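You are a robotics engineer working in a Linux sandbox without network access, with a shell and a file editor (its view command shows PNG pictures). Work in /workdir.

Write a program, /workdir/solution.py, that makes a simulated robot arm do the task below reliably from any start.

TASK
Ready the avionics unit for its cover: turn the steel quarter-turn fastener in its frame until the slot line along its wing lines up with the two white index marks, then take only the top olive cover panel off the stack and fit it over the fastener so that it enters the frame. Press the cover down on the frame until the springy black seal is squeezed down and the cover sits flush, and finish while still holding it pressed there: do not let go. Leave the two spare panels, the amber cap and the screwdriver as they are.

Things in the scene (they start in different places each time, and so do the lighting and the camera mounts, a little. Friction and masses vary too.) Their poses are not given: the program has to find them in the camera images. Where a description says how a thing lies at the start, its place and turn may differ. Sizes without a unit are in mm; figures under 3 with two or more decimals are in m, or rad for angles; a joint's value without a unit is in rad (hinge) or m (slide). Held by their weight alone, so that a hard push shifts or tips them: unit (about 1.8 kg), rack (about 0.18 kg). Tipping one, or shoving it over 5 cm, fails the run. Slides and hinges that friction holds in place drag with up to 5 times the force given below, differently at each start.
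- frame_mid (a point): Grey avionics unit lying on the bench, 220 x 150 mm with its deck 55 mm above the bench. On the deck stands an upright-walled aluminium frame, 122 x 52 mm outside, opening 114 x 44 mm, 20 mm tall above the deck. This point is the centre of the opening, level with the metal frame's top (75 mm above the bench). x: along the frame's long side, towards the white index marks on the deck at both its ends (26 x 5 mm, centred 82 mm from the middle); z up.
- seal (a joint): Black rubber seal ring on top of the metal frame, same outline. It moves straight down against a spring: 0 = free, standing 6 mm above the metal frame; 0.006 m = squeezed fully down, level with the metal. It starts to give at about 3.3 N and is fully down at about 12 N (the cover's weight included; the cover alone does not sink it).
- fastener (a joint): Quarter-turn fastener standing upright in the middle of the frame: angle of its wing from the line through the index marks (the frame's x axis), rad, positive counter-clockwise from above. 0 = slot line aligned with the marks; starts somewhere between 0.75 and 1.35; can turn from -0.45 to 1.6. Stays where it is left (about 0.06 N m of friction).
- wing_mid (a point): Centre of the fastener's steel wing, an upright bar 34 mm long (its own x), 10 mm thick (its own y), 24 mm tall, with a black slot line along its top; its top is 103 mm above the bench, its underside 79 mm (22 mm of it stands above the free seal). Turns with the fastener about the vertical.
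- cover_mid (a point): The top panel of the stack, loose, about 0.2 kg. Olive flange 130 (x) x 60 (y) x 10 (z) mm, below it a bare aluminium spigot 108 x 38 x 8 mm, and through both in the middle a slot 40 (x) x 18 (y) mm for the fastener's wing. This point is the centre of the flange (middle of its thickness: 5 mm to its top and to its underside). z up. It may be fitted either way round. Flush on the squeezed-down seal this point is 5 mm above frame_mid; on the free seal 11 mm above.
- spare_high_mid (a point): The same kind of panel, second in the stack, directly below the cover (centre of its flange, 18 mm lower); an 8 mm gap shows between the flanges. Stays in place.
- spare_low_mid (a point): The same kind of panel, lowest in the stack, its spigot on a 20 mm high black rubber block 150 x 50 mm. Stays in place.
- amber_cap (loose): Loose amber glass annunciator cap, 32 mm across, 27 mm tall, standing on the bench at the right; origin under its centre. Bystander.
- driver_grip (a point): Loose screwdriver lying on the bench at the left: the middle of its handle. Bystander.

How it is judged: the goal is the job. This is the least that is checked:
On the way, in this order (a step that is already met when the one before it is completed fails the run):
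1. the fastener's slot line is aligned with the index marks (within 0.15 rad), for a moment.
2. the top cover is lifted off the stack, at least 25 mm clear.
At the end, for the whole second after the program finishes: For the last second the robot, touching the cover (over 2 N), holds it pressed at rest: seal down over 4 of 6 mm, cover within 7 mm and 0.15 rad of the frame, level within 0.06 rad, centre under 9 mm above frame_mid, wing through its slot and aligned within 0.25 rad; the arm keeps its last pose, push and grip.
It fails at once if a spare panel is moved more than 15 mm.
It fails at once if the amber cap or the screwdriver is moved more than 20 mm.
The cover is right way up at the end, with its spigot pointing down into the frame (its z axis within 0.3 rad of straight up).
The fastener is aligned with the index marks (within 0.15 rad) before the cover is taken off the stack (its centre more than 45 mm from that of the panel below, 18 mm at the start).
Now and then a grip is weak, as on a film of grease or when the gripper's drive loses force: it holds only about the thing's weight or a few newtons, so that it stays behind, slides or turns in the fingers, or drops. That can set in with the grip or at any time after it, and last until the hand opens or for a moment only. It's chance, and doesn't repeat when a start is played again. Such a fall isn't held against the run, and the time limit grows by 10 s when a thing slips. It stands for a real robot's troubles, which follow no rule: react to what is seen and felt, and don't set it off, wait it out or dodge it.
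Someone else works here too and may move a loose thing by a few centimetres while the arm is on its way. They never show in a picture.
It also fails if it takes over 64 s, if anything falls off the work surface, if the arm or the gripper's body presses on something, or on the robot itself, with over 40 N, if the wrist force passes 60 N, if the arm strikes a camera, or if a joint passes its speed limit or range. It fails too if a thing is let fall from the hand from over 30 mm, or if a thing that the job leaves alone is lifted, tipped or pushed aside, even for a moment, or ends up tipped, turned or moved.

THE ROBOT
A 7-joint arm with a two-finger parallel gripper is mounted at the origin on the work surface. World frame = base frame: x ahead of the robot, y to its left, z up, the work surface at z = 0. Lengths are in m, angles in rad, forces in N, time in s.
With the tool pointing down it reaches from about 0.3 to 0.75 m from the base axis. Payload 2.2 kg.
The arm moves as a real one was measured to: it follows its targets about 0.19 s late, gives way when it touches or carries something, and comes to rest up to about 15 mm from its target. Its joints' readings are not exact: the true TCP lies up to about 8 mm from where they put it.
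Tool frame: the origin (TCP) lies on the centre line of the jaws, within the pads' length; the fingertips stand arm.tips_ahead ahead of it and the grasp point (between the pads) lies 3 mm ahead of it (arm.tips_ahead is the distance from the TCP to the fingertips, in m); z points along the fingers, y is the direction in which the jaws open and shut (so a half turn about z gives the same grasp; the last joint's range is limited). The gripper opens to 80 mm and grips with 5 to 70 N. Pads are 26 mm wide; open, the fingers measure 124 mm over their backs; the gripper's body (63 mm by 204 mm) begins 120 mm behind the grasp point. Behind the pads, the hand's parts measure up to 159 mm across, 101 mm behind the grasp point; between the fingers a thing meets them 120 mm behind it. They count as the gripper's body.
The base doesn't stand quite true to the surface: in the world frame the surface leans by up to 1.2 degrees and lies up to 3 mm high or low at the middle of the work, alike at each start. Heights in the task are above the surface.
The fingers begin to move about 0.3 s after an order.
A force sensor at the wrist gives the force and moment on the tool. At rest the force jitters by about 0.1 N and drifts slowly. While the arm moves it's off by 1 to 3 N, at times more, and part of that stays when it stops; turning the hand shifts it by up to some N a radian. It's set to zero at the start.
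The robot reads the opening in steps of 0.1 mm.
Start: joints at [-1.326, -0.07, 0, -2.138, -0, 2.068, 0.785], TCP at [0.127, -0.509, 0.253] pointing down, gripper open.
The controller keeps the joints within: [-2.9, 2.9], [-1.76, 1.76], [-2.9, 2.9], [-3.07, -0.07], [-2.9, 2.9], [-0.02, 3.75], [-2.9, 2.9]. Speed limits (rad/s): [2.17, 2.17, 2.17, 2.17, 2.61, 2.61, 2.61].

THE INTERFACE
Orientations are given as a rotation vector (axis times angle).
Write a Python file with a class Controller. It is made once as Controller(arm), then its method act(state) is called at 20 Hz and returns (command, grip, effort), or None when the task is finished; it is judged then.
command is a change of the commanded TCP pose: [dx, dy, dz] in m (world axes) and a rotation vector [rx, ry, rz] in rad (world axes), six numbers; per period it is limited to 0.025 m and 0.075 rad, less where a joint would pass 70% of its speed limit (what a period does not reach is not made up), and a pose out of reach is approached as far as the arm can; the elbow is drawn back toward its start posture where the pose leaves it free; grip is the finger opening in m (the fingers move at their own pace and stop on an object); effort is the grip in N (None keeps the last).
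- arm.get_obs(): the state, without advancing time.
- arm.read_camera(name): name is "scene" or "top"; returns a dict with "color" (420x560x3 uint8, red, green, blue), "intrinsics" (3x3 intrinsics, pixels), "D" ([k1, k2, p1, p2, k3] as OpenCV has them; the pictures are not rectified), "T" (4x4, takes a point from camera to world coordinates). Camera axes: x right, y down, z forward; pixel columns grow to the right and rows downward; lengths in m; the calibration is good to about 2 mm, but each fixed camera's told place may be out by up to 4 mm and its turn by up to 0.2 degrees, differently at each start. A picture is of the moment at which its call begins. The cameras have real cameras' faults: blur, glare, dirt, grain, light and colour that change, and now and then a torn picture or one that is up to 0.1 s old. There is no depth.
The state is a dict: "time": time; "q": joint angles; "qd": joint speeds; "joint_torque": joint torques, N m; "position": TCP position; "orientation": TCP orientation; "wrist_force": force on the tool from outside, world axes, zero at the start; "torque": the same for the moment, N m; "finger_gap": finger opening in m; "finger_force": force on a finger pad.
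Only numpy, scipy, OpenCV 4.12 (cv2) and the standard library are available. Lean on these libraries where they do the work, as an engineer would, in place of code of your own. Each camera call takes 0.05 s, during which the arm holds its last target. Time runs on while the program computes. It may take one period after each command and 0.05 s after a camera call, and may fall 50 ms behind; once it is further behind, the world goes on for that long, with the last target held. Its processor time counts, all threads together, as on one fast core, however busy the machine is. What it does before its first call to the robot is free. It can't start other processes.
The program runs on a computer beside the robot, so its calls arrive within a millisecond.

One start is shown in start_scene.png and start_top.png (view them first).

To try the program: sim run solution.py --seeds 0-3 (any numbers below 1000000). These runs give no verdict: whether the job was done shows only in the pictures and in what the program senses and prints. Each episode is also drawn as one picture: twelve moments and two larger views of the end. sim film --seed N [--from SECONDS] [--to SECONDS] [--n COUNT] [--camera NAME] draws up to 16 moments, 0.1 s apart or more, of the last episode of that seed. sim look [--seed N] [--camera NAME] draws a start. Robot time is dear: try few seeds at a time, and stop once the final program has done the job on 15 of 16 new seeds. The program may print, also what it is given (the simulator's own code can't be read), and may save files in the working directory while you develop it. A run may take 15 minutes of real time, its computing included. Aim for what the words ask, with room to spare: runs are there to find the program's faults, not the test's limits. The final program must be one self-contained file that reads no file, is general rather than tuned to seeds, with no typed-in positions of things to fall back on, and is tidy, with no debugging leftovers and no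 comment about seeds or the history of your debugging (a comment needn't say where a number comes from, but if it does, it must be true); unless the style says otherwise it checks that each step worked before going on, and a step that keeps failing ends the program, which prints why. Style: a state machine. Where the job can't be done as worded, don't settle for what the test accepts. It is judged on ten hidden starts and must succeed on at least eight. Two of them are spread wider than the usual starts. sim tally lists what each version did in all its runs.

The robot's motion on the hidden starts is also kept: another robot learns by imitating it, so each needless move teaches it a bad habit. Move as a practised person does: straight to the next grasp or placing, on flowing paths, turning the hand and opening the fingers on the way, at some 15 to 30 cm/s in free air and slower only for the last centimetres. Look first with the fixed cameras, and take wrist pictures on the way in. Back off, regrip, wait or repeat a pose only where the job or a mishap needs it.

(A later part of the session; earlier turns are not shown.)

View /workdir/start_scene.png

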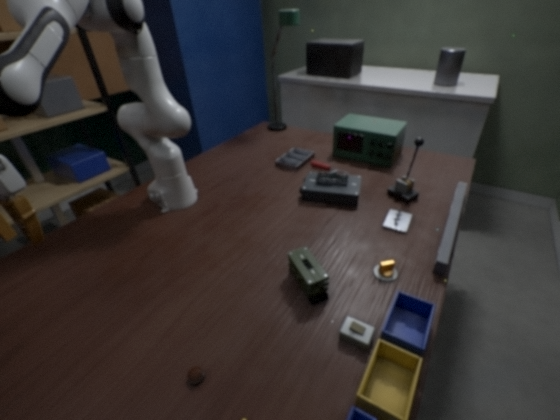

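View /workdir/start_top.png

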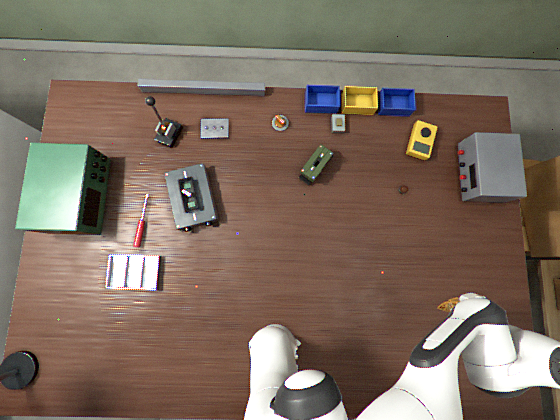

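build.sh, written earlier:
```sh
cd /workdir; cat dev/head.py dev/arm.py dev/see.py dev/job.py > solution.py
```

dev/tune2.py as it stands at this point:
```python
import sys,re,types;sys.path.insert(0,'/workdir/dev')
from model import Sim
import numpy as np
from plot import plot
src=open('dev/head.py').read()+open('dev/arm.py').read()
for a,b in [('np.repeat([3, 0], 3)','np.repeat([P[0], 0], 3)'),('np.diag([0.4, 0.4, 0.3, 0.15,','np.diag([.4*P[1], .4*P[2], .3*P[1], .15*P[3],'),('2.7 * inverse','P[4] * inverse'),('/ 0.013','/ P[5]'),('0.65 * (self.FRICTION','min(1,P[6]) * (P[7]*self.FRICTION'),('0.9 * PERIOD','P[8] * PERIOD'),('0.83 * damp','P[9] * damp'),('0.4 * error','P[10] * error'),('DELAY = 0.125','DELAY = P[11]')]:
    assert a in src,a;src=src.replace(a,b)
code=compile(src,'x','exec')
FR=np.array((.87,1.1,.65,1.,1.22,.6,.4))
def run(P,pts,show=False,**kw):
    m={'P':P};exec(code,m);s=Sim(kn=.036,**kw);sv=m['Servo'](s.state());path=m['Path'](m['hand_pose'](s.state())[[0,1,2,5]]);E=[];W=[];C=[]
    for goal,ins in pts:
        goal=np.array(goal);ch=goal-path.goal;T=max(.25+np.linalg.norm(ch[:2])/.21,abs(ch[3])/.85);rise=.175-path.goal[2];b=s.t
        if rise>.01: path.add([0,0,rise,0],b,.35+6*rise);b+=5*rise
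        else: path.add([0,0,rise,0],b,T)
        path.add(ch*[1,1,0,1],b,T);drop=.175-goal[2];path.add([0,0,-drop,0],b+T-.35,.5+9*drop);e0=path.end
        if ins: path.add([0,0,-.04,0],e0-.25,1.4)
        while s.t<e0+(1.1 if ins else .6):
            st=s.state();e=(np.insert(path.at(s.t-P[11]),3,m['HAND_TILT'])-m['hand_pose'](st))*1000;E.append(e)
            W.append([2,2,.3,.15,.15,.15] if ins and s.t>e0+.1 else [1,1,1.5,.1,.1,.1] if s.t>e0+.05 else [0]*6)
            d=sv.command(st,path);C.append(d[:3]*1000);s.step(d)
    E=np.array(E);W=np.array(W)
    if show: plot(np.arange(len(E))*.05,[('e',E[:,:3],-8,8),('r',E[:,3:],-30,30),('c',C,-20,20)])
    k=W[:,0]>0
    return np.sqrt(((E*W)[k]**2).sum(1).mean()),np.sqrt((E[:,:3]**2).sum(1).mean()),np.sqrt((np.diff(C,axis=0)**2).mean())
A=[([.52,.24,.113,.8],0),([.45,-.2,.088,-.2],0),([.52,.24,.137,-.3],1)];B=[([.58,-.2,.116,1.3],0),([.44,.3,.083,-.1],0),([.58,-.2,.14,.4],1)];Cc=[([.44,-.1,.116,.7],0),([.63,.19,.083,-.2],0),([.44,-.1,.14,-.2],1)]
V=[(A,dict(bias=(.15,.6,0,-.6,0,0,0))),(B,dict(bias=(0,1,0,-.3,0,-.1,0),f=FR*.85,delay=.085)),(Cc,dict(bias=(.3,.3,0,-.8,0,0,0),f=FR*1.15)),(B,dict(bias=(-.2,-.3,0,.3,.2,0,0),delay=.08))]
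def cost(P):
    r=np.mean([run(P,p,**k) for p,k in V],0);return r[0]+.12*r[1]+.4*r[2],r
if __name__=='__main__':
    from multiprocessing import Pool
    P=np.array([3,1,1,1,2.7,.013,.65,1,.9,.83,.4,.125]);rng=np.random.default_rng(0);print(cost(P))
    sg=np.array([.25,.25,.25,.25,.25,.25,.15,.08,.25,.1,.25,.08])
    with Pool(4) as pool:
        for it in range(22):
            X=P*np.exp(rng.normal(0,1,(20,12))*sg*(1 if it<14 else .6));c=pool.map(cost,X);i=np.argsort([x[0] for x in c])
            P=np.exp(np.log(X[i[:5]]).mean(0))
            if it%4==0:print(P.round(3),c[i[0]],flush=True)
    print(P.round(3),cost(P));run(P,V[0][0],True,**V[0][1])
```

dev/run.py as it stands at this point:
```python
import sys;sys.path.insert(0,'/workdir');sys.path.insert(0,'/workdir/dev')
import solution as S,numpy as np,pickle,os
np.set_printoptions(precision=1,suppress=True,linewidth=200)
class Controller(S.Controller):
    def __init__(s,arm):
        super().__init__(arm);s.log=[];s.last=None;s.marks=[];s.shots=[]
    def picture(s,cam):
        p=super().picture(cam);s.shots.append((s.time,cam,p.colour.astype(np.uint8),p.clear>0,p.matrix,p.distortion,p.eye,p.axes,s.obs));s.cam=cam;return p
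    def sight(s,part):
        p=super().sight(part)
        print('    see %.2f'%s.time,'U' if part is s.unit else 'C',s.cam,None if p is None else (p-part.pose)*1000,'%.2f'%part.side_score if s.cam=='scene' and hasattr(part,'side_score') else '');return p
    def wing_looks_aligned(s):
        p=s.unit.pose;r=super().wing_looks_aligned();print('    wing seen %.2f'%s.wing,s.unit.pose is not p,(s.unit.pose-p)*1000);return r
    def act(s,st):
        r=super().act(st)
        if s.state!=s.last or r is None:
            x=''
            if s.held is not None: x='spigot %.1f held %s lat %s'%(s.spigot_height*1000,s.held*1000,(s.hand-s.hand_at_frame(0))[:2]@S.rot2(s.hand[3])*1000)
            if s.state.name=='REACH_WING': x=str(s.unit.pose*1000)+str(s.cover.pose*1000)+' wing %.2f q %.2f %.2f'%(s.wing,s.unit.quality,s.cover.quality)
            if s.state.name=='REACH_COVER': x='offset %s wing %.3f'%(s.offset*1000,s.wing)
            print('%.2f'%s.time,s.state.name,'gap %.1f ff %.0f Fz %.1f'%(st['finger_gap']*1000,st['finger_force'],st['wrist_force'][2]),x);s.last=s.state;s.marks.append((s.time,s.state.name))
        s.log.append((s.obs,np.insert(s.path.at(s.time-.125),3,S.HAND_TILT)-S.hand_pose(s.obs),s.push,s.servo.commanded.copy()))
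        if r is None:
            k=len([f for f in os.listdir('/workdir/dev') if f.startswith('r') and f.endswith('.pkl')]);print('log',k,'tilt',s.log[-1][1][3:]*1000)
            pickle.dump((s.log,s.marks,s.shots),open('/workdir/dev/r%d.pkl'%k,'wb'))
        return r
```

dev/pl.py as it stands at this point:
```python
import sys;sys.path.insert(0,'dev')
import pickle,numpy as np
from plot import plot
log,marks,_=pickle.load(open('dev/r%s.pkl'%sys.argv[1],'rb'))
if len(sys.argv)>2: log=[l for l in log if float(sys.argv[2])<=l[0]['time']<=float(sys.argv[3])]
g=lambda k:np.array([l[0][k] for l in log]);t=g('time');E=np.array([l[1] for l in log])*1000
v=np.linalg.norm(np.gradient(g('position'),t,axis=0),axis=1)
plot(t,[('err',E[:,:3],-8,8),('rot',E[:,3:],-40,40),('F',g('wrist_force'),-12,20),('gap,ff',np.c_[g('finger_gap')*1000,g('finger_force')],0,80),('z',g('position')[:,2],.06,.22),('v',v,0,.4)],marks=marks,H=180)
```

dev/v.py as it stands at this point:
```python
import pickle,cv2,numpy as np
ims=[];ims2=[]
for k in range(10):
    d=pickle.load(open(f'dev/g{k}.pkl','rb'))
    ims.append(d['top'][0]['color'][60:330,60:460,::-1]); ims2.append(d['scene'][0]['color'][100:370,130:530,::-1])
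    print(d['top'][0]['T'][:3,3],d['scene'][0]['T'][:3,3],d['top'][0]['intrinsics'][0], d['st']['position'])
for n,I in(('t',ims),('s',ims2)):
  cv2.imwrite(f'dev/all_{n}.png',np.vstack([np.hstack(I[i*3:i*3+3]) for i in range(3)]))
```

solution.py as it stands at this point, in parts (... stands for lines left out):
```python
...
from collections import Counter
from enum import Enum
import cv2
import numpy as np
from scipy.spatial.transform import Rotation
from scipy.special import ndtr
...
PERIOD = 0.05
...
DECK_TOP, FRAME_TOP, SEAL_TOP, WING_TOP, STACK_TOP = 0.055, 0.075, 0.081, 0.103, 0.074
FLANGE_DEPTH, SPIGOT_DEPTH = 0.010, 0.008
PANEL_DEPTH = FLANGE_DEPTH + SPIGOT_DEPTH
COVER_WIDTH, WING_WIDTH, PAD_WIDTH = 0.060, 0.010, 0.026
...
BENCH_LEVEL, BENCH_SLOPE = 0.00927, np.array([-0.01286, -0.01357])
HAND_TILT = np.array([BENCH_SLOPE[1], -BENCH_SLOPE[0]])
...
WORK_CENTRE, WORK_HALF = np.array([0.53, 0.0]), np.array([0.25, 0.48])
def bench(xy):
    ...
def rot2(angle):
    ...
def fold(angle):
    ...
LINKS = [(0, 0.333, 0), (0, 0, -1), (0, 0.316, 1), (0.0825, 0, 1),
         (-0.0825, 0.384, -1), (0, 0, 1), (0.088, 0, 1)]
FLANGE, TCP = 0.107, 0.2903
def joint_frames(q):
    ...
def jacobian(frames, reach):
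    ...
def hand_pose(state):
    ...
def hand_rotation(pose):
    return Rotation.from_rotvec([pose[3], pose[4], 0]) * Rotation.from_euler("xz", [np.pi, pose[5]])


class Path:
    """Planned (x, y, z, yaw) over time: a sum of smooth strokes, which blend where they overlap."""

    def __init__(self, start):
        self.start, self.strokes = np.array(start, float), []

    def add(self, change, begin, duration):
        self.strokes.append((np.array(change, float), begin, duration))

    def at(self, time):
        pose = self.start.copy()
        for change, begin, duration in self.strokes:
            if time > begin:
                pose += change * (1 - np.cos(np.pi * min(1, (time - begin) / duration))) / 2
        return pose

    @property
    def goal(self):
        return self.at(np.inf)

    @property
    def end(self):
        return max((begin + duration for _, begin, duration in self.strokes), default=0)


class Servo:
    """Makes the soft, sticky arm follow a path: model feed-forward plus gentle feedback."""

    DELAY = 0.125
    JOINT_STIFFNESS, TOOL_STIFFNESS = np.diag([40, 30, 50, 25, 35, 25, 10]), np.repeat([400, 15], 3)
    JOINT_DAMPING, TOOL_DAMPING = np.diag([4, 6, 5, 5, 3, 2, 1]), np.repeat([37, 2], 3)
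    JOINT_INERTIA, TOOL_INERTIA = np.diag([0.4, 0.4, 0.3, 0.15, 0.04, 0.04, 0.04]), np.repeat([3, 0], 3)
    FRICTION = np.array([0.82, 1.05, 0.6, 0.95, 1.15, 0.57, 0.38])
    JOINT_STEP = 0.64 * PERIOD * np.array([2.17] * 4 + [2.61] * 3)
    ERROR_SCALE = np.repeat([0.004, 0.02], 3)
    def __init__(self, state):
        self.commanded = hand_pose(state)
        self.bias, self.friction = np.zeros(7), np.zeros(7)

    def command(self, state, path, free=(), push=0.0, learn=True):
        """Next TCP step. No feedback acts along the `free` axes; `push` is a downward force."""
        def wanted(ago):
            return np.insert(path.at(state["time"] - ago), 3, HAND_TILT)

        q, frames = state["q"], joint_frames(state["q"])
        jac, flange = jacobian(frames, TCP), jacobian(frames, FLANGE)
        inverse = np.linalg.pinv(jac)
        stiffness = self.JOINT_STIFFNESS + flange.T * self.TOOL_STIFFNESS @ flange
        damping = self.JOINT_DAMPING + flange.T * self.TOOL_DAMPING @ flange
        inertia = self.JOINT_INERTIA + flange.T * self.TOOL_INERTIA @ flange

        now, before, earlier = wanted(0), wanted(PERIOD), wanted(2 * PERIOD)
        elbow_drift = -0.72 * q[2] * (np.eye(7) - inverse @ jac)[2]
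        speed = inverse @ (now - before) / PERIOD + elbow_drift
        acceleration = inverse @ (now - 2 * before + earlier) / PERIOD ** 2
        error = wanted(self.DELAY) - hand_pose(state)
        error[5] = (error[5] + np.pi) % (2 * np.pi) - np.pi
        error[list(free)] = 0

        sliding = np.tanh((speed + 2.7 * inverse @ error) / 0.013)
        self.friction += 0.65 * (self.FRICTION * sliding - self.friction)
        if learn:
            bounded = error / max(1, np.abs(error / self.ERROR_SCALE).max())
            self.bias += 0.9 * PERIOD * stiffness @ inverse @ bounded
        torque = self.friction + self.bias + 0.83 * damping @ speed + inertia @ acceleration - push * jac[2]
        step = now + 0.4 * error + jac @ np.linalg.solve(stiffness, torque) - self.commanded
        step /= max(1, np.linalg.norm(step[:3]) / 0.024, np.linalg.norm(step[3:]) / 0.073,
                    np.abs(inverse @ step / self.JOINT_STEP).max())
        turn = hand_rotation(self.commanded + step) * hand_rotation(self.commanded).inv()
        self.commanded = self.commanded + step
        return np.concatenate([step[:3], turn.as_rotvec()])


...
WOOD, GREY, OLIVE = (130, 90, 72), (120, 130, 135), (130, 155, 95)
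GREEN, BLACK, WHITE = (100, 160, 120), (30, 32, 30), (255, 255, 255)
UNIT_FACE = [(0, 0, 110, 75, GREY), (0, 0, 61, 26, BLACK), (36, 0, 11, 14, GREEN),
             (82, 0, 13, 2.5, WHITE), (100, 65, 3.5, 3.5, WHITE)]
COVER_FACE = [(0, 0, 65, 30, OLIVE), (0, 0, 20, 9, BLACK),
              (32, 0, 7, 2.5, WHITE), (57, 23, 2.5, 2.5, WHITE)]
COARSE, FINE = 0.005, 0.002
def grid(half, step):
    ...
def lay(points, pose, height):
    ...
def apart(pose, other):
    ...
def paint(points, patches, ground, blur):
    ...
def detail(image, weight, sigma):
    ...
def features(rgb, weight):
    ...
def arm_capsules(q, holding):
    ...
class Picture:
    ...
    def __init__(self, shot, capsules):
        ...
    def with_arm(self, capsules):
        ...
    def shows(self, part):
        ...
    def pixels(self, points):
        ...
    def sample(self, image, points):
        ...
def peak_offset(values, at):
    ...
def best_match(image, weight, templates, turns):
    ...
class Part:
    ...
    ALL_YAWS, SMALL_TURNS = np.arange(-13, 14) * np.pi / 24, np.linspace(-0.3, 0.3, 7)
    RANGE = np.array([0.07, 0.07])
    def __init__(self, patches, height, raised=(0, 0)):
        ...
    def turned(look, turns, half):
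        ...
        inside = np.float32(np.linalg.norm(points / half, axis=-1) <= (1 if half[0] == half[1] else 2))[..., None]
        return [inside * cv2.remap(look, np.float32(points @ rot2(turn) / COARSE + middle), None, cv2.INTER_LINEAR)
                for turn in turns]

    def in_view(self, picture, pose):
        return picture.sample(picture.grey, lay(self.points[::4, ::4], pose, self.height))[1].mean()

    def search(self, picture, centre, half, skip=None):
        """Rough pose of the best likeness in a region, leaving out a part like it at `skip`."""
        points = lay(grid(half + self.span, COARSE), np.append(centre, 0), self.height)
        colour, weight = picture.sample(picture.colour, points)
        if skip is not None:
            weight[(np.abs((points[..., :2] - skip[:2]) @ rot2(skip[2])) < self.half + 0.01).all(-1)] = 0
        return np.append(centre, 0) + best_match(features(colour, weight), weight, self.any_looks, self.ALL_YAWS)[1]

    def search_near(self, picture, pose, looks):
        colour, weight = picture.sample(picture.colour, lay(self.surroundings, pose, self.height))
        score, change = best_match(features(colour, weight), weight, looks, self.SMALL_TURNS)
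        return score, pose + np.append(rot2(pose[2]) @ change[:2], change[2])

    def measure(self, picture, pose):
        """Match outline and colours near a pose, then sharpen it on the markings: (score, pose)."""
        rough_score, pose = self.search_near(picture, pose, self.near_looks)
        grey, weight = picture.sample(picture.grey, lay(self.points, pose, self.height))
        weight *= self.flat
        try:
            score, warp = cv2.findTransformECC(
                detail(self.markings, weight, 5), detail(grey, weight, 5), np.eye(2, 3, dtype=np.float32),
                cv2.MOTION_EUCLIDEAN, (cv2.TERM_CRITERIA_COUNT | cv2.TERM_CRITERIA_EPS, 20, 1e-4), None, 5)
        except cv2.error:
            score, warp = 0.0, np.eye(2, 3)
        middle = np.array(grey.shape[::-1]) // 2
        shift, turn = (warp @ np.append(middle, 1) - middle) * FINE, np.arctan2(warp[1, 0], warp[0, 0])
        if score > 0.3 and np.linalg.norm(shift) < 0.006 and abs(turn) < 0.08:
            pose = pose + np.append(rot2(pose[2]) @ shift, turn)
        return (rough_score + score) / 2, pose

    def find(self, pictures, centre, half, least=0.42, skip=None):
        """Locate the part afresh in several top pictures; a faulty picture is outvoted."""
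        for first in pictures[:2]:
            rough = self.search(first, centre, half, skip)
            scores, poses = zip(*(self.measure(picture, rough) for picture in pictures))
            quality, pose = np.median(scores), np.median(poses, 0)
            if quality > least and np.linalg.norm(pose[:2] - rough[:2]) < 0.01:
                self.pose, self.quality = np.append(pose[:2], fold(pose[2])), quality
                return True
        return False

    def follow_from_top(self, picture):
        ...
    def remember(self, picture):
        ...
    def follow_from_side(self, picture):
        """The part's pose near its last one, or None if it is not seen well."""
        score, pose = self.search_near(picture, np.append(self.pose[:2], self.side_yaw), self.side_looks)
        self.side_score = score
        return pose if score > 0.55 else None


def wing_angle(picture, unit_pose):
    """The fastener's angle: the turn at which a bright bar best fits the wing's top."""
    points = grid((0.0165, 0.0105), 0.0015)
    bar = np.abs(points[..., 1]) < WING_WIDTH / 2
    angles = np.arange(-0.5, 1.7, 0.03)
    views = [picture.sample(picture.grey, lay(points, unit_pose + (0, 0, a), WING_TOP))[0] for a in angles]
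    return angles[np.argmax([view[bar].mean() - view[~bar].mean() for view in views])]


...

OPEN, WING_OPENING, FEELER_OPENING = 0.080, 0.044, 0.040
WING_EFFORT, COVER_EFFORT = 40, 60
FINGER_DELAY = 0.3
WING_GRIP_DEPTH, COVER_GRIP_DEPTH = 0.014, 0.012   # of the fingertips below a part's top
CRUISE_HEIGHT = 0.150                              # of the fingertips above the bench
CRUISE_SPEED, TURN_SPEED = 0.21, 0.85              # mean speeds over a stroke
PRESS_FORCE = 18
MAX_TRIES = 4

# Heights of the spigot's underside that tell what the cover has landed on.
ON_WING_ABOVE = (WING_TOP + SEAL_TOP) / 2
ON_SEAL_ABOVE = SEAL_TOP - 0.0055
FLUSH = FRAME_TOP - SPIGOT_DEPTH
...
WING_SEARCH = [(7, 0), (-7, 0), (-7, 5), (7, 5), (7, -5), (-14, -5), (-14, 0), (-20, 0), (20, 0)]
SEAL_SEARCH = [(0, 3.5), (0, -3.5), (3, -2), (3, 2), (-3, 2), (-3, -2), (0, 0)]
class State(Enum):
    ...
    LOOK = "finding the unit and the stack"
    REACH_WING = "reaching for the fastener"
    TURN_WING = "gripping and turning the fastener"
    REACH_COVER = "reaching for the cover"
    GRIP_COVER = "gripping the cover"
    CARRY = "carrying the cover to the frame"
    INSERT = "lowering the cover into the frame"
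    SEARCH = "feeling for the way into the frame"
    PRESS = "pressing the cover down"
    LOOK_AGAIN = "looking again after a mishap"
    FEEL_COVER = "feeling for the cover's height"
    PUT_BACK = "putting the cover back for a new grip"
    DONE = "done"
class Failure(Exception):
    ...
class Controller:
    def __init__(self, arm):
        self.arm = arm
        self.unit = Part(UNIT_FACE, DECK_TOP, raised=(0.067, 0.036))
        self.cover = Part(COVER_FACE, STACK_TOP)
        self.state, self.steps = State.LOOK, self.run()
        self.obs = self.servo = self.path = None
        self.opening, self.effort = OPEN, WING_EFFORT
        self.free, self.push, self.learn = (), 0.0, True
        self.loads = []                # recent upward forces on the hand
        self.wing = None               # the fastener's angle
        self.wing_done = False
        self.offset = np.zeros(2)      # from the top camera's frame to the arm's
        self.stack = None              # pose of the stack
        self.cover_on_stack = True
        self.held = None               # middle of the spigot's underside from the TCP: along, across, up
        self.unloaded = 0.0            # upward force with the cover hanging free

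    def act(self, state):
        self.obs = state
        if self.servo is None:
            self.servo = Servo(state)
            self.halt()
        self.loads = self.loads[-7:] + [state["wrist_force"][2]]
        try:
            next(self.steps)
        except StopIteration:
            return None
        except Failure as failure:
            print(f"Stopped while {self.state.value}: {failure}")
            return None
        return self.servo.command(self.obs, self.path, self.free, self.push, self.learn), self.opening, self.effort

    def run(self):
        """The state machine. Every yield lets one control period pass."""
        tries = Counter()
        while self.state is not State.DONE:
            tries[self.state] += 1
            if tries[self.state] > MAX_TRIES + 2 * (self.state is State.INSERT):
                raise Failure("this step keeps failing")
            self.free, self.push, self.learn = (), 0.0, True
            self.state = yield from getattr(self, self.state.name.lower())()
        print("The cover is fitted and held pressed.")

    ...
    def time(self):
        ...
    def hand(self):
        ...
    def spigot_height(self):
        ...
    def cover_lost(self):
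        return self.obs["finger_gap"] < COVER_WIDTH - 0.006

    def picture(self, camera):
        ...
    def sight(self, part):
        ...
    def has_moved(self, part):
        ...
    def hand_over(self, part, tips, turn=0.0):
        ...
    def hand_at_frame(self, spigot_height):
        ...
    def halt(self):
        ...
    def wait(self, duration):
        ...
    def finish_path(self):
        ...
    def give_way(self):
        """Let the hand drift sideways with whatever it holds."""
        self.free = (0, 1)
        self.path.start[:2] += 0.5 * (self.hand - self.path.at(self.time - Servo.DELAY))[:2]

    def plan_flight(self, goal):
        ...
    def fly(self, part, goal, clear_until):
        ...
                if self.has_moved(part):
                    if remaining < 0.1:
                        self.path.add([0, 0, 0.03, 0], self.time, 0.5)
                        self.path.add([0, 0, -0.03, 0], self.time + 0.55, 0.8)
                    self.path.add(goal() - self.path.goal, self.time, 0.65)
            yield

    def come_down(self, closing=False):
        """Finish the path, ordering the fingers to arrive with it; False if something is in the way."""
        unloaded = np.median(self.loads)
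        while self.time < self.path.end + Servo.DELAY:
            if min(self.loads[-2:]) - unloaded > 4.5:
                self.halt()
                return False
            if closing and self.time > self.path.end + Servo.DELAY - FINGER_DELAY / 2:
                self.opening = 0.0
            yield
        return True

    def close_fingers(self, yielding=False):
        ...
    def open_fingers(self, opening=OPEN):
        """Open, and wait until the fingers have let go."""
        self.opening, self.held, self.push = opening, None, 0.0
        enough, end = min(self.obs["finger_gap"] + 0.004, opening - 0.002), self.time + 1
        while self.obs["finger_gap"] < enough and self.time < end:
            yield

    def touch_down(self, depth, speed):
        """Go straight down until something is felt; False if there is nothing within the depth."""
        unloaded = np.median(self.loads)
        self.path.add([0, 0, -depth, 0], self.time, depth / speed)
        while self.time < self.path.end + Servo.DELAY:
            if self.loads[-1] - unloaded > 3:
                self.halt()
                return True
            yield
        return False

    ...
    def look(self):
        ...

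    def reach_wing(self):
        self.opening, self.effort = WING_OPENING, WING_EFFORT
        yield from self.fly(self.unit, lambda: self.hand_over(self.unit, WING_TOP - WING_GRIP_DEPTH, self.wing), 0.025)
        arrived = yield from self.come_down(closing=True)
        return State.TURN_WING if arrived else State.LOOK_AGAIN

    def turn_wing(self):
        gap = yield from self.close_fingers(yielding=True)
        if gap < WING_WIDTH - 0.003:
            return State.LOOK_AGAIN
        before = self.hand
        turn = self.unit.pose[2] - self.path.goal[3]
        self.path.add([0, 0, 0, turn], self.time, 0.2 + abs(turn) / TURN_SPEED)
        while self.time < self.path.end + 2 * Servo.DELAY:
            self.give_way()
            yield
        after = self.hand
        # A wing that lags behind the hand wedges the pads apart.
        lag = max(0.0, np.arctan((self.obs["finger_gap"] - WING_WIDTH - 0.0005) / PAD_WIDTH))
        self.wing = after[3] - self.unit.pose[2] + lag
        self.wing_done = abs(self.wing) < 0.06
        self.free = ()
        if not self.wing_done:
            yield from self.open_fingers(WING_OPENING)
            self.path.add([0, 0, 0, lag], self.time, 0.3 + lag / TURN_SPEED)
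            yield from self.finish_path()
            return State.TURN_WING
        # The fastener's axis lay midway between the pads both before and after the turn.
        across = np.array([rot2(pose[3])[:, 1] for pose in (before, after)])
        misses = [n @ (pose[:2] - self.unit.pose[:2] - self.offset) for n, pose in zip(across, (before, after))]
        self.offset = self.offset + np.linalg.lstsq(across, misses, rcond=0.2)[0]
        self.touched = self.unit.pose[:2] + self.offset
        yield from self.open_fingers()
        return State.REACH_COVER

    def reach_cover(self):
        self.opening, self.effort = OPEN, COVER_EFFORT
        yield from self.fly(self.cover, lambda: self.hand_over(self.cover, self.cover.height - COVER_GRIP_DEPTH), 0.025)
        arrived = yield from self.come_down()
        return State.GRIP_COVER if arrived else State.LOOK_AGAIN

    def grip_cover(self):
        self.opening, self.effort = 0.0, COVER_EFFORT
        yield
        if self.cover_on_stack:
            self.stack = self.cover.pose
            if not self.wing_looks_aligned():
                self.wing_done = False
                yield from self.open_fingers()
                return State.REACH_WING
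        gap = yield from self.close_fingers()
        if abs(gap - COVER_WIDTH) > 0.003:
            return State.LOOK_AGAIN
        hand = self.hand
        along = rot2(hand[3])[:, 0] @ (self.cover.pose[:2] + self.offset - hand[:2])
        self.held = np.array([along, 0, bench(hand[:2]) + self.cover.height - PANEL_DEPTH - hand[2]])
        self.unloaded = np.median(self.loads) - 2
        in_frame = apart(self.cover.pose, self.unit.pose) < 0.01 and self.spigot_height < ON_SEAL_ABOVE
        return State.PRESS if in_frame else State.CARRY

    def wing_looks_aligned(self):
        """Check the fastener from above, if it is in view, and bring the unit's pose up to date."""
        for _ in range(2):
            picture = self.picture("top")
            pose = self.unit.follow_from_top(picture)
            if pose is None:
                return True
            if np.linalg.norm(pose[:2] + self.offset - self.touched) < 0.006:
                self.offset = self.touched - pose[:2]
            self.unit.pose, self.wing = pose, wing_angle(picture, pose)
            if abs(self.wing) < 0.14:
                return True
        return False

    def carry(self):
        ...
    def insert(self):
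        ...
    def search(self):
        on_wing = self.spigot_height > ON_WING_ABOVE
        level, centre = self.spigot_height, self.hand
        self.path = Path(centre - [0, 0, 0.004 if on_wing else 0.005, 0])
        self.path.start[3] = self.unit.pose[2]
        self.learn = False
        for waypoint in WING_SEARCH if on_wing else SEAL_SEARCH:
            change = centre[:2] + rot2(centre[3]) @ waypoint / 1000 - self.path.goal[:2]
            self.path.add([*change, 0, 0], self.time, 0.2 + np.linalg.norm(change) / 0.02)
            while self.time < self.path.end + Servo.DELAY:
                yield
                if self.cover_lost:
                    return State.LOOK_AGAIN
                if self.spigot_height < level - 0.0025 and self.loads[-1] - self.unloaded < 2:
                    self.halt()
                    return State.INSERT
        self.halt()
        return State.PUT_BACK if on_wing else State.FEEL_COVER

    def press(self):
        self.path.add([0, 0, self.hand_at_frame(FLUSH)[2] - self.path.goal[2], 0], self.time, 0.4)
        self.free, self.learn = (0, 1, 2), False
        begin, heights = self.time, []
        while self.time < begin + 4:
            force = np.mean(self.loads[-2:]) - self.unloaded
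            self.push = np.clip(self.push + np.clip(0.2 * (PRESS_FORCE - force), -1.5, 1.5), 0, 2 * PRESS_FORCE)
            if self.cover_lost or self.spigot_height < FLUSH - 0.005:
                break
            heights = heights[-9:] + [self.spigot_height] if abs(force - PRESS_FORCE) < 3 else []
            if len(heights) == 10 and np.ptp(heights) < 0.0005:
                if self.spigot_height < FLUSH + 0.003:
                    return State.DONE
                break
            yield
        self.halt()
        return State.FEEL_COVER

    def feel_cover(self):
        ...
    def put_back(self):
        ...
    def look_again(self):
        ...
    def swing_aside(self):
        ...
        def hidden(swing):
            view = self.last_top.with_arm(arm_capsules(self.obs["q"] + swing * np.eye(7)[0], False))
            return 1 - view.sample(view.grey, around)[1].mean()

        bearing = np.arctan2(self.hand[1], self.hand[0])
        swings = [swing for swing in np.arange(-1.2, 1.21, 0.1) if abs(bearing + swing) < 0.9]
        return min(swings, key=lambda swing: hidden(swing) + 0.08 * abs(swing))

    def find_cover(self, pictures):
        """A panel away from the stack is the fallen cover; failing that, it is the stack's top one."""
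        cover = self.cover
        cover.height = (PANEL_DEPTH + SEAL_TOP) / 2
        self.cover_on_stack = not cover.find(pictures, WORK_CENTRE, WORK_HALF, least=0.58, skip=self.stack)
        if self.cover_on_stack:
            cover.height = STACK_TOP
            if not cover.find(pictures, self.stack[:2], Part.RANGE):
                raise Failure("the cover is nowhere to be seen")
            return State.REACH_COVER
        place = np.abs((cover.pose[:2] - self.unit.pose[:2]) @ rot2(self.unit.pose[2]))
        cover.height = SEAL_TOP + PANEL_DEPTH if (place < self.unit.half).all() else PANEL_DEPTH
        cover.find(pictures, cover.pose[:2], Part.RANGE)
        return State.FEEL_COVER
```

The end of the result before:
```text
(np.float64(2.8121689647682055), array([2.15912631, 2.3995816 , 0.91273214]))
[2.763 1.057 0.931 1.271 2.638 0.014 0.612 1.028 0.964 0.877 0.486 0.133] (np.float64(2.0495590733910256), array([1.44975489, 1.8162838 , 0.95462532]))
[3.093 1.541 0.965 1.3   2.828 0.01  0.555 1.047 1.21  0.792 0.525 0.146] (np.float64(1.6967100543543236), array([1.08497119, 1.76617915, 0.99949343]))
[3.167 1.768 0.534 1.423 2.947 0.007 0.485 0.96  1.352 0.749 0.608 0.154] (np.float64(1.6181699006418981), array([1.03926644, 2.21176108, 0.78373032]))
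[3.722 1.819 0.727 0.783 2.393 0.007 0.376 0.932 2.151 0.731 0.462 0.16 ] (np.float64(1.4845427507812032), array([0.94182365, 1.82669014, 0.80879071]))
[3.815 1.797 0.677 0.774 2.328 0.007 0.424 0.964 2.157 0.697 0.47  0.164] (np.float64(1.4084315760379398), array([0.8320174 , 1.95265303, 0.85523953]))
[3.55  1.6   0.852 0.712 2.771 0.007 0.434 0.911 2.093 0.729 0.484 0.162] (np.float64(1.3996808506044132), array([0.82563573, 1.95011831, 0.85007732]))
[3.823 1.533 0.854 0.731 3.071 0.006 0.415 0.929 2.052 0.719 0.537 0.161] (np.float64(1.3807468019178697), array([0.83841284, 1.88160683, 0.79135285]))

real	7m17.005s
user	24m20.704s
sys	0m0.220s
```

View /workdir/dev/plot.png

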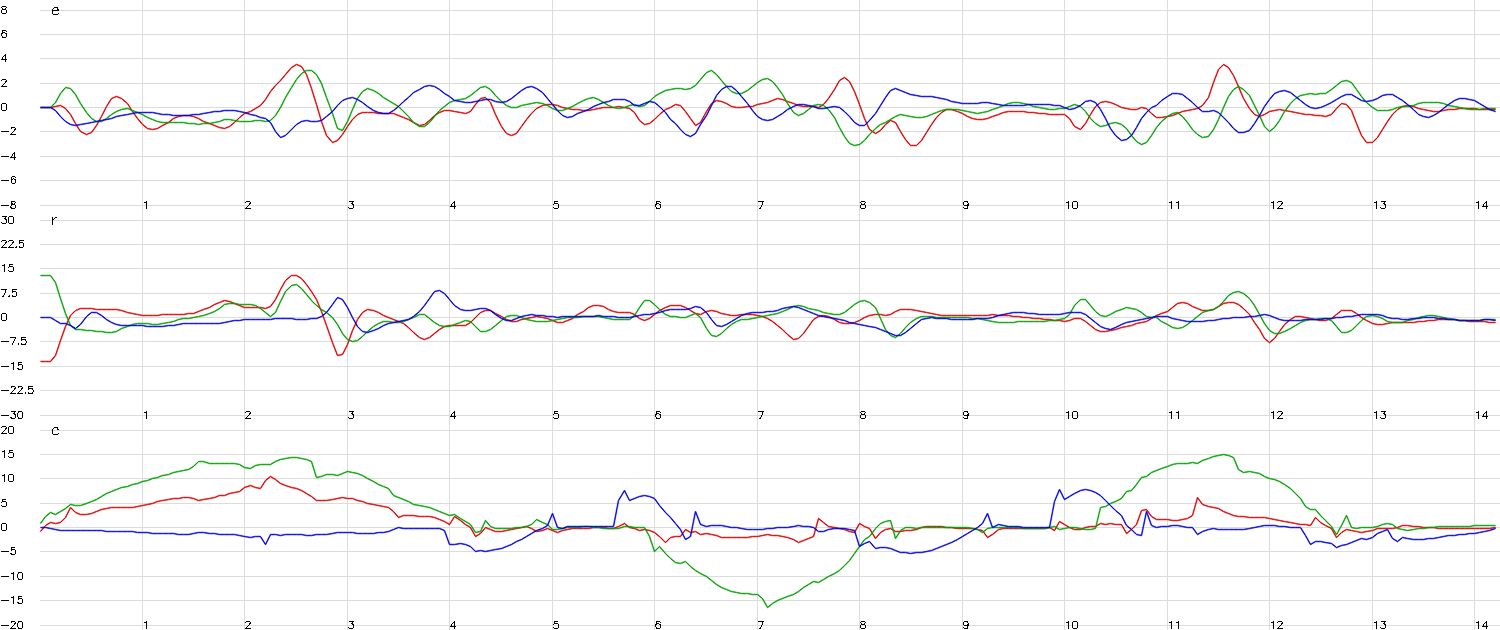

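```bash
cd /workdir; python3 - <<'E'
def sub(fn,pairs):
    s=open(fn).read()
    for a,b in pairs:
        if isinstance(a,tuple):
            i=s.index(a[0]);j=s.index(a[1],i) if a[1] else len(s);s=s[:i]+b+s[j:]
        else:
            assert a in s,a;s=s.replace(a,b)
    open(fn,'w').write(s)
open('dev/sub.py','w').write('''def sub(fn,pairs):
    s=open(fn).read()
    for a,b in pairs:
        if isinstance(a,tuple):
            i=s.index(a[0]);j=s.index(a[1],i) if a[1] else len(s);s=s[:i]+b+s[j:]
        else:
            assert a in s,a;s=s.replace(a,b)
    open(fn,'w').write(s)
''')
sub('dev/arm.py',[('DELAY = 0.125','DELAY = 0.16'),('[0.4, 0.4, 0.3, 0.15,','[0.6, 0.35, 0.45, 0.11,'),('np.repeat([3, 0], 3)','np.repeat([3.8, 0], 3)'),
('[0.82, 1.05, 0.6, 0.95, 1.15, 0.57, 0.38]','[0.76, 0.98, 0.56, 0.88, 1.07, 0.53, 0.35]'),
(('        self.bias, self.friction','        def wanted'),'''        self.bias, self.friction = np.zeros(7), np.zeros(7)
        self.steer()

    def steer(self, free=(), blocked=(), force=(0, 0, 0)):
        """Set the axes that get no feedback, those that get no integral action, and a force to exert."""
        self.free, self.blocked, self.force = list(free), list(blocked), np.array(force, float)

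    def command(self, state, path):
        """The next step of the commanded TCP pose."""
'''),
(('        error[list(free)]','        step /= max'),'''        error[self.free] = 0

        sliding = np.tanh((speed + 2.8 * inverse @ error) / 0.007)
        self.friction += 0.42 * (self.FRICTION * sliding - self.friction)
        lasting = error.copy()
        lasting[self.blocked] = 0
        self.bias += 1.8 * PERIOD * stiffness @ inverse @ lasting / max(1, np.abs(lasting / self.ERROR_SCALE).max())
        torque = self.friction + self.bias + 0.72 * damping @ speed + inertia @ acceleration + self.force @ jac[:3]
        step = now + 0.5 * error + jac @ np.linalg.solve(stiffness, torque) - self.commanded
''')])
sub('dev/see.py',[('def wing_angle','''def stray_panel(pictures, stack):
    """Pose of a panel-sized patch away from the stack that has the stack's colour, or None."""
    def hue(points):
        rgb = np.mean([picture.sample(picture.colour, points)[0] for picture in pictures], 0)
        logs = np.log(cv2.GaussianBlur(rgb, (0, 0), 1) + 15)
        return logs[..., [0, 2]] - logs[..., [1]]

    olive = np.median(hue(lay(grid((0.05, 0.022), 0.004), stack, STACK_TOP - PANEL_DEPTH)), (0, 1))
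    points = lay(grid(WORK_HALF + 0.07, 0.004), np.append(WORK_CENTRE, 0), DECK_TOP)
    alike = np.uint8(np.linalg.norm(hue(points) - olive, axis=-1) < 0.4 * np.linalg.norm(olive))
    alike = cv2.morphologyEx(cv2.morphologyEx(alike, cv2.MORPH_OPEN, None), cv2.MORPH_CLOSE, None, iterations=2)
    patches = []
    for contour in cv2.findContours(alike, cv2.RETR_EXTERNAL, cv2.CHAIN_APPROX_SIMPLE)[0]:
        middle, size, degrees = cv2.minAreaRect(np.float32(points[contour[:, 0, 1], contour[:, 0, 0], :2]))
        misfit = abs(max(size) - 0.126) + abs(min(size) - 0.056)
        if misfit < 0.04 and np.linalg.norm(middle - stack[:2]) > 0.06:
            patches.append((misfit, *middle, fold(np.radians(degrees + 90 * (size[1] > size[0])))))
    return np.array(min(patches)[1:]) if patches else None


def wing_angle'''),
(', skip=None):\n        """Rough pose of the best likeness in a region, leaving out a part like it at `skip`."""','):\n        """Rough pose of the best likeness in a region."""'),
(('        if skip is not None','        return np.append(centre'),''),(', least=0.42, skip=None',''),('half, skip)','half)'),('quality > least','quality > 0.42')])
sub('dev/job.py',[('40, 60','35, 38'),('PRESS_FORCE = 18','STEADYING_FORCE, PRESS_FORCE = 10, 18'),
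('        self.free, self.push, self.learn = (), 0.0, True\n        self.loads','        self.loads'),
('self.free, self.push, self.learn = (), 0.0, True','self.servo.steer()'),
(', self.free, self.push, self.learn)',')'),('COVER_WIDTH - 0.006','COVER_WIDTH - 0.012'),
('        self.free = (0, 1)\n',''),
(('    def come_down','    def touch_down'),'''    def come_down(self, early=0.0):
        """Run the path until `early` before the hand arrives; False if something is in the way."""
        unloaded = np.median(self.loads)
        while self.time < self.path.end + Servo.DELAY - early:
            if min(self.loads[-2:]) - unloaded > 4.5:
                self.halt()
                return False
            yield
        return True

    def close_on_wing(self):
        """Close gently, the hand going along with the first finger's touch so that the unit stays put."""
        begin, start, sideways = self.time, self.opening, []
        across = rot2(self.path.goal[3])[:, 1]
        while self.time < begin + 2 and self.obs["finger_force"] < 0.7 * self.effort:
            self.opening = start - 0.06 * (self.time - begin + PERIOD)
            self.opening = self.opening if self.opening > WING_WIDTH else 0.0
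            sideways.append(across @ self.obs["wrist_force"][:2])
            if self.time > begin + FINGER_DELAY + PERIOD:
                felt = np.clip(sideways[-1] - np.median(sideways[:7]), -3, 3)
                self.servo.steer(free=(0, 1), force=(*across * felt, 0))
                self.give_way()
            if self.obs["finger_gap"] < WING_WIDTH / 2:
                break
            yield

    def close_fingers(self):
        """Close until the fingers have come to rest, and return the gap."""
        self.opening, begin, gaps = 0.0, self.time, []
        while (len(gaps) < 2 or abs(gaps[-2] - gaps[-1]) > 0.0004
               or (self.time < begin + FINGER_DELAY + 0.1 and self.obs["finger_force"] < 5)):
            yield
            gaps.append(self.obs["finger_gap"])
        return gaps[-1]

    def open_fingers(self, opening=OPEN):
        """Open, and wait until the fingers have let go."""
        self.opening, self.held = opening, None
        self.servo.steer(blocked=range(6))
        enough, end = min(self.obs["finger_gap"] + 0.003, opening - 0.002), self.time + 1
        while self.obs["finger_gap"] < enough and self.time < end:
            yield
        self.servo.steer()

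'''),
('self.come_down(closing=True)','self.come_down(early=FINGER_DELAY / 2)'),
(('    def turn_wing','    def reach_cover'),'''    def turn_wing(self):
        yield from self.close_on_wing()
        if self.obs["finger_gap"] < WING_WIDTH / 2:
            return State.LOOK_AGAIN
        # Leaning on the wing keeps the unit from turning with it.
        self.servo.steer(free=(0, 1, 2), force=(0, 0, -STEADYING_FORCE))
        grips = [self.note_grip()]
        for _ in range(3):
            turn = self.unit.pose[2] - self.path.goal[3]
            self.path.add([0, 0, 0, turn], self.time, 0.25 + abs(turn) / TURN_SPEED)
            while self.time < self.path.end + Servo.DELAY:
                self.give_way()
                yield
            grips.append(self.note_grip())
            if abs(self.hand[3] - self.unit.pose[2]) < 0.04:
                break
        # A wing that lags behind the hand wedges the pads apart.
        lag = np.arctan(max(0.0, self.obs["finger_gap"] - WING_WIDTH) / PAD_WIDTH)
        self.wing = self.hand[3] - self.unit.pose[2] + lag
        self.wing_done = abs(self.wing) < 0.06
        if not self.wing_done:
            yield from self.open_fingers(WING_OPENING)
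            self.path.add([0, 0, 0, lag], self.time, 0.3 + lag / TURN_SPEED)
            yield from self.finish_path()
            return State.TURN_WING
        across, misses = zip(grips[0], grips[-1])
        self.offset = self.offset + np.linalg.lstsq(np.array(across), misses, rcond=0.2)[0]
        self.touched = self.unit.pose[:2] + self.offset
        yield from self.open_fingers()
        return State.REACH_COVER

    def note_grip(self):
        """The jaws' direction, and how far along it the gripped wing is from where the cameras put it."""
        pose = self.unit.follow_from_side(self.picture("scene"))
        if pose is not None and 0.002 < apart(pose, self.unit.pose) < 0.025:
            self.unit.pose = pose
        across = rot2(self.hand[3])[:, 1]
        return across, across @ (self.hand[:2] - self.unit.pose[:2] - self.offset)

'''),
('abs(gap - COVER_WIDTH) > 0.003','abs(gap - COVER_WIDTH) > 0.005'),
('self.touched) < 0.006','self.touched) < 0.012'),
('        self.learn = False\n','        self.servo.steer(blocked=(2,))\n'),
('''        self.free, self.learn = (0, 1, 2), False
        begin, heights = self.time, []''','''        begin, push, heights = self.time, 0.0, []'''),
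('''            self.push = np.clip(self.push + np.clip(0.2 * (PRESS_FORCE - force), -1.5, 1.5), 0, 2 * PRESS_FORCE)
''','''            push = np.clip(push + np.clip(0.2 * (PRESS_FORCE - force), -1.5, 1.5), 0, 2 * PRESS_FORCE)
            self.servo.steer(free=(0, 1, 2), blocked=range(6), force=(0, 0, -push))
'''),
(('    def find_cover',None),'''    def find_cover(self, pictures):
        """A panel away from the stack is the fallen cover; failing that, it is the stack's top one."""
        cover, stray = self.cover, stray_panel(pictures, self.stack)
        self.cover_on_stack = stray is None
        if self.cover_on_stack:
            cover.height = STACK_TOP
            if not cover.find(pictures, self.stack[:2], Part.RANGE):
                raise Failure("the cover is nowhere to be seen")
            return State.REACH_COVER
        place = np.abs((stray[:2] - self.unit.pose[:2]) @ rot2(self.unit.pose[2]))
        cover.height = SEAL_TOP + FLANGE_DEPTH if (place < self.unit.half).all() else PANEL_DEPTH
        eye = pictures[0].eye
        stray[:2] += (eye[:2] - stray[:2]) * (cover.height - DECK_TOP) / (eye[2] - DECK_TOP)
        cover.pose = np.median([cover.sharpen(picture, stray)[1] for picture in pictures], 0)
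        return State.FEEL_COVER
''')])
sub('dev/see.py',[(('    def measure','        grey, weight'),'''    def sharpen(self, picture, pose):
        """Align the face's markings with the picture: (score, pose); the pose stands if they are unclear."""
'''),('        return (rough_score + score) / 2, pose\n','''        return score, pose

    def measure(self, picture, pose):
        """Match outline and colours near a pose, then sharpen it: (score, pose)."""
        rough_score, pose = self.search_near(picture, pose, self.near_looks)
        score, pose = self.sharpen(picture, pose)
        return (rough_score + score) / 2, pose
''')])
sub('dev/run.py',[('s.push,','s.servo.force.copy(),'),('s.time-.125','s.time-.16'),("    def wing_looks","""    def note_grip(s):
        p=s.unit.pose;r=super().note_grip();print('    grip %.2f'%s.time,(s.unit.pose-p)*1000,'miss %.1f gap %.1f score %.2f'%(r[1]*1000,s.obs['finger_gap']*1000,s.unit.side_score));return r
    def wing_looks"""),("(s.unit.pose-p)*1000);return r\n    def act","(s.unit.pose-p)*1000,'offset',s.offset*1000);return r\n    def act")])
E
sh dev/build.sh; cat > dev/p4.py <<'E'
import sys;sys.path.insert(0,'.')
import pickle,numpy as np,solution as S
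def pics(k,a,b):
    out=[]
    for t,cam,col,clear,K,D,eye,axes,obs in pickle.load(open('dev/r%s.pkl'%k,'rb'))[2]:
        M=np.eye(4);M[:3,:3]=axes;M[:3,3]=eye
        if cam=='top' and a<t<b: out.append(S.Picture(dict(color=col,intrinsics=K,D=D,T=M),[]))
    return out
if __name__=='__main__':
  print(S.stray_panel(pics(1,20,21),np.array([.438,.313,-.137])))
  c=S.Part(S.COVER_FACE,.074)
  for k in range(10):
    d=pickle.load(open(f'dev/g{k}.pkl','rb'));T=[S.Picture(x,[]) for x in d['top'][:3]];c.find(T,S.WORK_CENTRE,S.WORK_HALF)
    src=open('solution.py').read().replace('stack[:2]) > 0.06','stack[:2]) > -1');m={};exec(src,m)
    print(k,S.stray_panel(T,c.pose),m['stray_panel'](T,c.pose)-c.pose)
E
python3 dev/p4.py; sim run dev/run.py --seeds 1-3
```

```text
[ 0.57775259 -0.20344332  0.41822488]
0 None [-0.00069327 -0.0012859   0.05099198]
1 None [0.00433593 0.00406823 0.0130145 ]
2 None [ 0.00024675 -0.00234903  0.01897931]
3 None [-0.00125444  0.001428   -0.01210385]
4 None [ 0.00123603  0.00259037 -0.00876611]
5 None [ 0.00311517  0.00154116 -0.01767595]
6 None [ 0.00415415 -0.00227053 -0.01413521]
7 None [0.0020959  0.00123722 0.04661384]
8 None [-0.00090381 -0.0006627  -0.02703416]
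9 None [-0.00305222 -0.00387348  0.03690565]
seed 1: ran (19.35 s, 0.2 s of it while the program computed)
  peaks (forces smoothed over 0.04 s; joint_speed as a share of its limit): {'wrist_N': 18.35, 'joint_speed': 0.39}
  printed:
    0.40 REACH_WING gap 80.5 ff 0 Fz 0.0 [ 581.6 -200.1  450.5][ 438.3  313.1 -137.4] wing 0.94 q 0.73 0.87
        see 2.25 U top [-0.1  0.1 -1.6] 
        see 2.85 U scene [-0.1  0.3  3.2] 1.00
        see 3.65 U scene [0.  0.3 0.9] 0.99
    4.35 TURN_WING gap 44.0 ff 0 Fz -0.0 
        grip 5.35 [0. 0. 0.] miss -8.6 gap 7.4 score 0.96
        grip 6.95 [0. 0. 0.] miss -13.7 gap 7.4 score 0.96
    7.35 REACH_COVER gap 13.7 ff 0 Fz 0.2 offset [  6.5 -12.1] wing 0.003
        see 9.25 C top [ 0.1  0.  -2.6] 
        see 9.85 C scene [ -0.2   0.8 -13.2] 0.99
        see 10.75 C scene [-0.9 -0.1 -4.7] 0.98
    11.55 GRIP_COVER gap 80.0 ff 0 Fz 0.5 
        wing seen 0.04 True [-1.5  0.3  0.7] offset [  8.1 -12.3]
    12.20 CARRY gap 57.5 ff 38 Fz -0.4 spigot 56.0 held [  1.4   0.  -27.2] lat [-211.8  489.4]
        see 14.25 U top [-0.1  0.1  0.2] 
        see 14.70 U scene [0.2 0.9 1.8] 0.92
        see 15.40 U scene [0.4 0.6 0.7] 0.93
    15.70 INSERT gap 57.5 ff 38 Fz -2.4 spigot 125.4 held [  1.4   0.  -27.2] lat [ 1.7 -0.3]
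    16.90 PRESS gap 57.5 ff 38 Fz -1.7 spigot 74.3 held [  1.4   0.  -27.2] lat [0.5 0. ]
    The cover is fitted and held pressed.
    18.05 DONE gap 57.5 ff 38 Fz 17.7 spigot 65.8 held [  1.4   0.  -27.2] lat [0.3 0.6]
    log 3 tilt [-0.4 -1.6 -1.6]
seed 2: ran (18.1 s, 0.3 s of it while the program computed)
  peaks (forces smoothed over 0.04 s; joint_speed as a share of its limit): {'wrist_N': 18.09, 'joint_speed': 0.38}; upsets: ['unit was moved 19 mm at 4.0 s']
  printed:
    0.50 REACH_WING gap 80.5 ff 0 Fz 0.0 [ 608.6  201.1 -409.1][ 628.5  -92.9 -377.8] wing 0.94 q 0.73 0.88
        see 3.45 U top [0.  0.  0.3] 
        see 4.05 U scene [16.6 -9.4 -5.8] 0.96
        see 4.10 U scene [16.6 -9.3 -5.9] 0.96
        see 4.90 U scene [-0.   0.   0.1] 0.97
    5.55 TURN_WING gap 44.0 ff 0 Fz -0.4 
        grip 6.55 [0. 0. 0.] miss -3.7 gap 7.8 score 0.94
        grip 8.15 [0. 0. 0.] miss -3.2 gap 7.8 score 0.91
    8.55 REACH_COVER gap 13.9 ff 0 Fz -0.4 offset [ 0.7 -3.8] wing 0.001
        see 9.45 C top [-0.1 -0.1  1.9] 
        see 10.05 C scene [0.3 0.1 5.1] 0.98
        see 10.80 C scene [ 0.2 -0.5 13.7] 0.96
    11.60 GRIP_COVER gap 80.0 ff 0 Fz 0.2 
        wing seen 0.01 True [0.  0.3 6.1] offset [ 0.7 -4.1]
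    12.25 CARRY gap 57.5 ff 38 Fz 1.0 spigot 56.0 held [ -0.3   0.  -27.6] lat [ 108.7 -263. ]
        see 13.15 U top [-0.   0.1  1.8] 
        see 13.70 U scene [  2.2   0.9 -23.9] 0.89
        see 14.20 U scene [-0.  -0.2 -2.1] 0.96
    14.50 INSERT gap 57.5 ff 38 Fz -2.0 spigot 125.9 held [ -0.3   0.  -27.6] lat [ 0.7 -0.7]
    15.70 PRESS gap 57.5 ff 38 Fz -1.6 spigot 74.5 held [ -0.3   0.  -27.6] lat [0.1 0.1]
    The cover is fitted and held pressed.
    16.80 DONE gap 57.5 ff 38 Fz 18.2 spigot 66.6 held [ -0.3   0.  -27.6] lat [-0.4 -0.3]
    log 2 tilt [ 1.2 -1.4 -0.9]
seed 3: ran (24.87 s, 0.42 s of it while the program computed)
  peaks (forces smoothed over 0.04 s; joint_speed as a share of its limit): {'wrist_N': 17.63, 'joint_speed': 0.42}; upsets: ['unit was moved 25 mm at 2.4 s']
  printed:
    0.62 REACH_WING gap 80.5 ff 0 Fz 0.0 [ 561.1 -256.1   80.2][ 388.1  218.7 -378.5] wing 1.30 q 0.77 0.87
        see 2.42 U top [ 0.  -0.   0.9] 
        see 3.02 U scene [-12.3  21.1   0.1] 0.96
        see 3.07 U scene [-12.   21.1  -0.8] 0.96
        see 3.87 U scene [-0.4 -0.1 -2.9] 0.97
    4.52 TURN_WING gap 44.0 ff 0 Fz -0.9 
        grip 5.52 [0. 0. 0.] miss -2.2 gap 7.7 score 0.96
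        grip 7.52 [0. 0. 0.] miss -2.8 gap 7.7 score 0.96
    7.92 REACH_COVER gap 13.9 ff 0 Fz -0.6 offset [ 1.7 -2.7] wing 0.002
        see 9.62 C top [ 0.1 -0.1  1.8] 
        see 10.22 C scene [ 0.4  0.1 -6.2] 0.99
        see 11.07 C scene [  1.1   0.5 -13.4] 0.98
    11.87 GRIP_COVER gap 80.0 ff 0 Fz -0.9 
        wing seen 0.07 True [-0.5  0.5  2.6] offset [ 2.2 -3.2]
    12.52 CARRY gap 57.5 ff 38 Fz -1.1 spigot 56.0 held [  0.6   0.  -27.4] lat [-316.6  362.6]
        see 14.32 U top [-0.  -0.   0.2] 
        see 14.82 U scene [ 0.2 -0.2 -7.1] 0.94
        see 15.47 U scene [  0.5  -0.1 -11.4] 0.93
    15.77 INSERT gap 55.7 ff 38 Fz -3.1 spigot 124.8 held [  0.6   0.  -27.4] lat [2.2 0.4]
    16.97 PRESS gap 55.7 ff 38 Fz -2.1 spigot 74.2 held [  0.6   0.  -27.4] lat [0.7 0.2]
    17.82 FEEL_COVER gap 55.6 ff 38 Fz 17.5 
    21.82 GRIP_COVER gap 80.0 ff 0 Fz 0.2 
    22.47 PRESS gap 55.6 ff 38 Fz -0.4 spigot 69.4 held [ -0.5   0.  -27.3] lat [ 0.  -0.1]
    The cover is fitted and held pressed.
    23.57 DONE gap 55.6 ff 38 Fz 16.3 spigot 62.4 held [ -0.5   0.  -27.3] lat [-0.6  0.2]
    log 4 tilt [-1.4 -2.5  0.2]
seed 1 drawn, picture: /workdir/pics/film_26_1.png
seed 2 drawn, picture: /workdir/pics/film_26_2.png
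seed 3 drawn, picture: /workdir/pics/film_26_3.png
3 run
```

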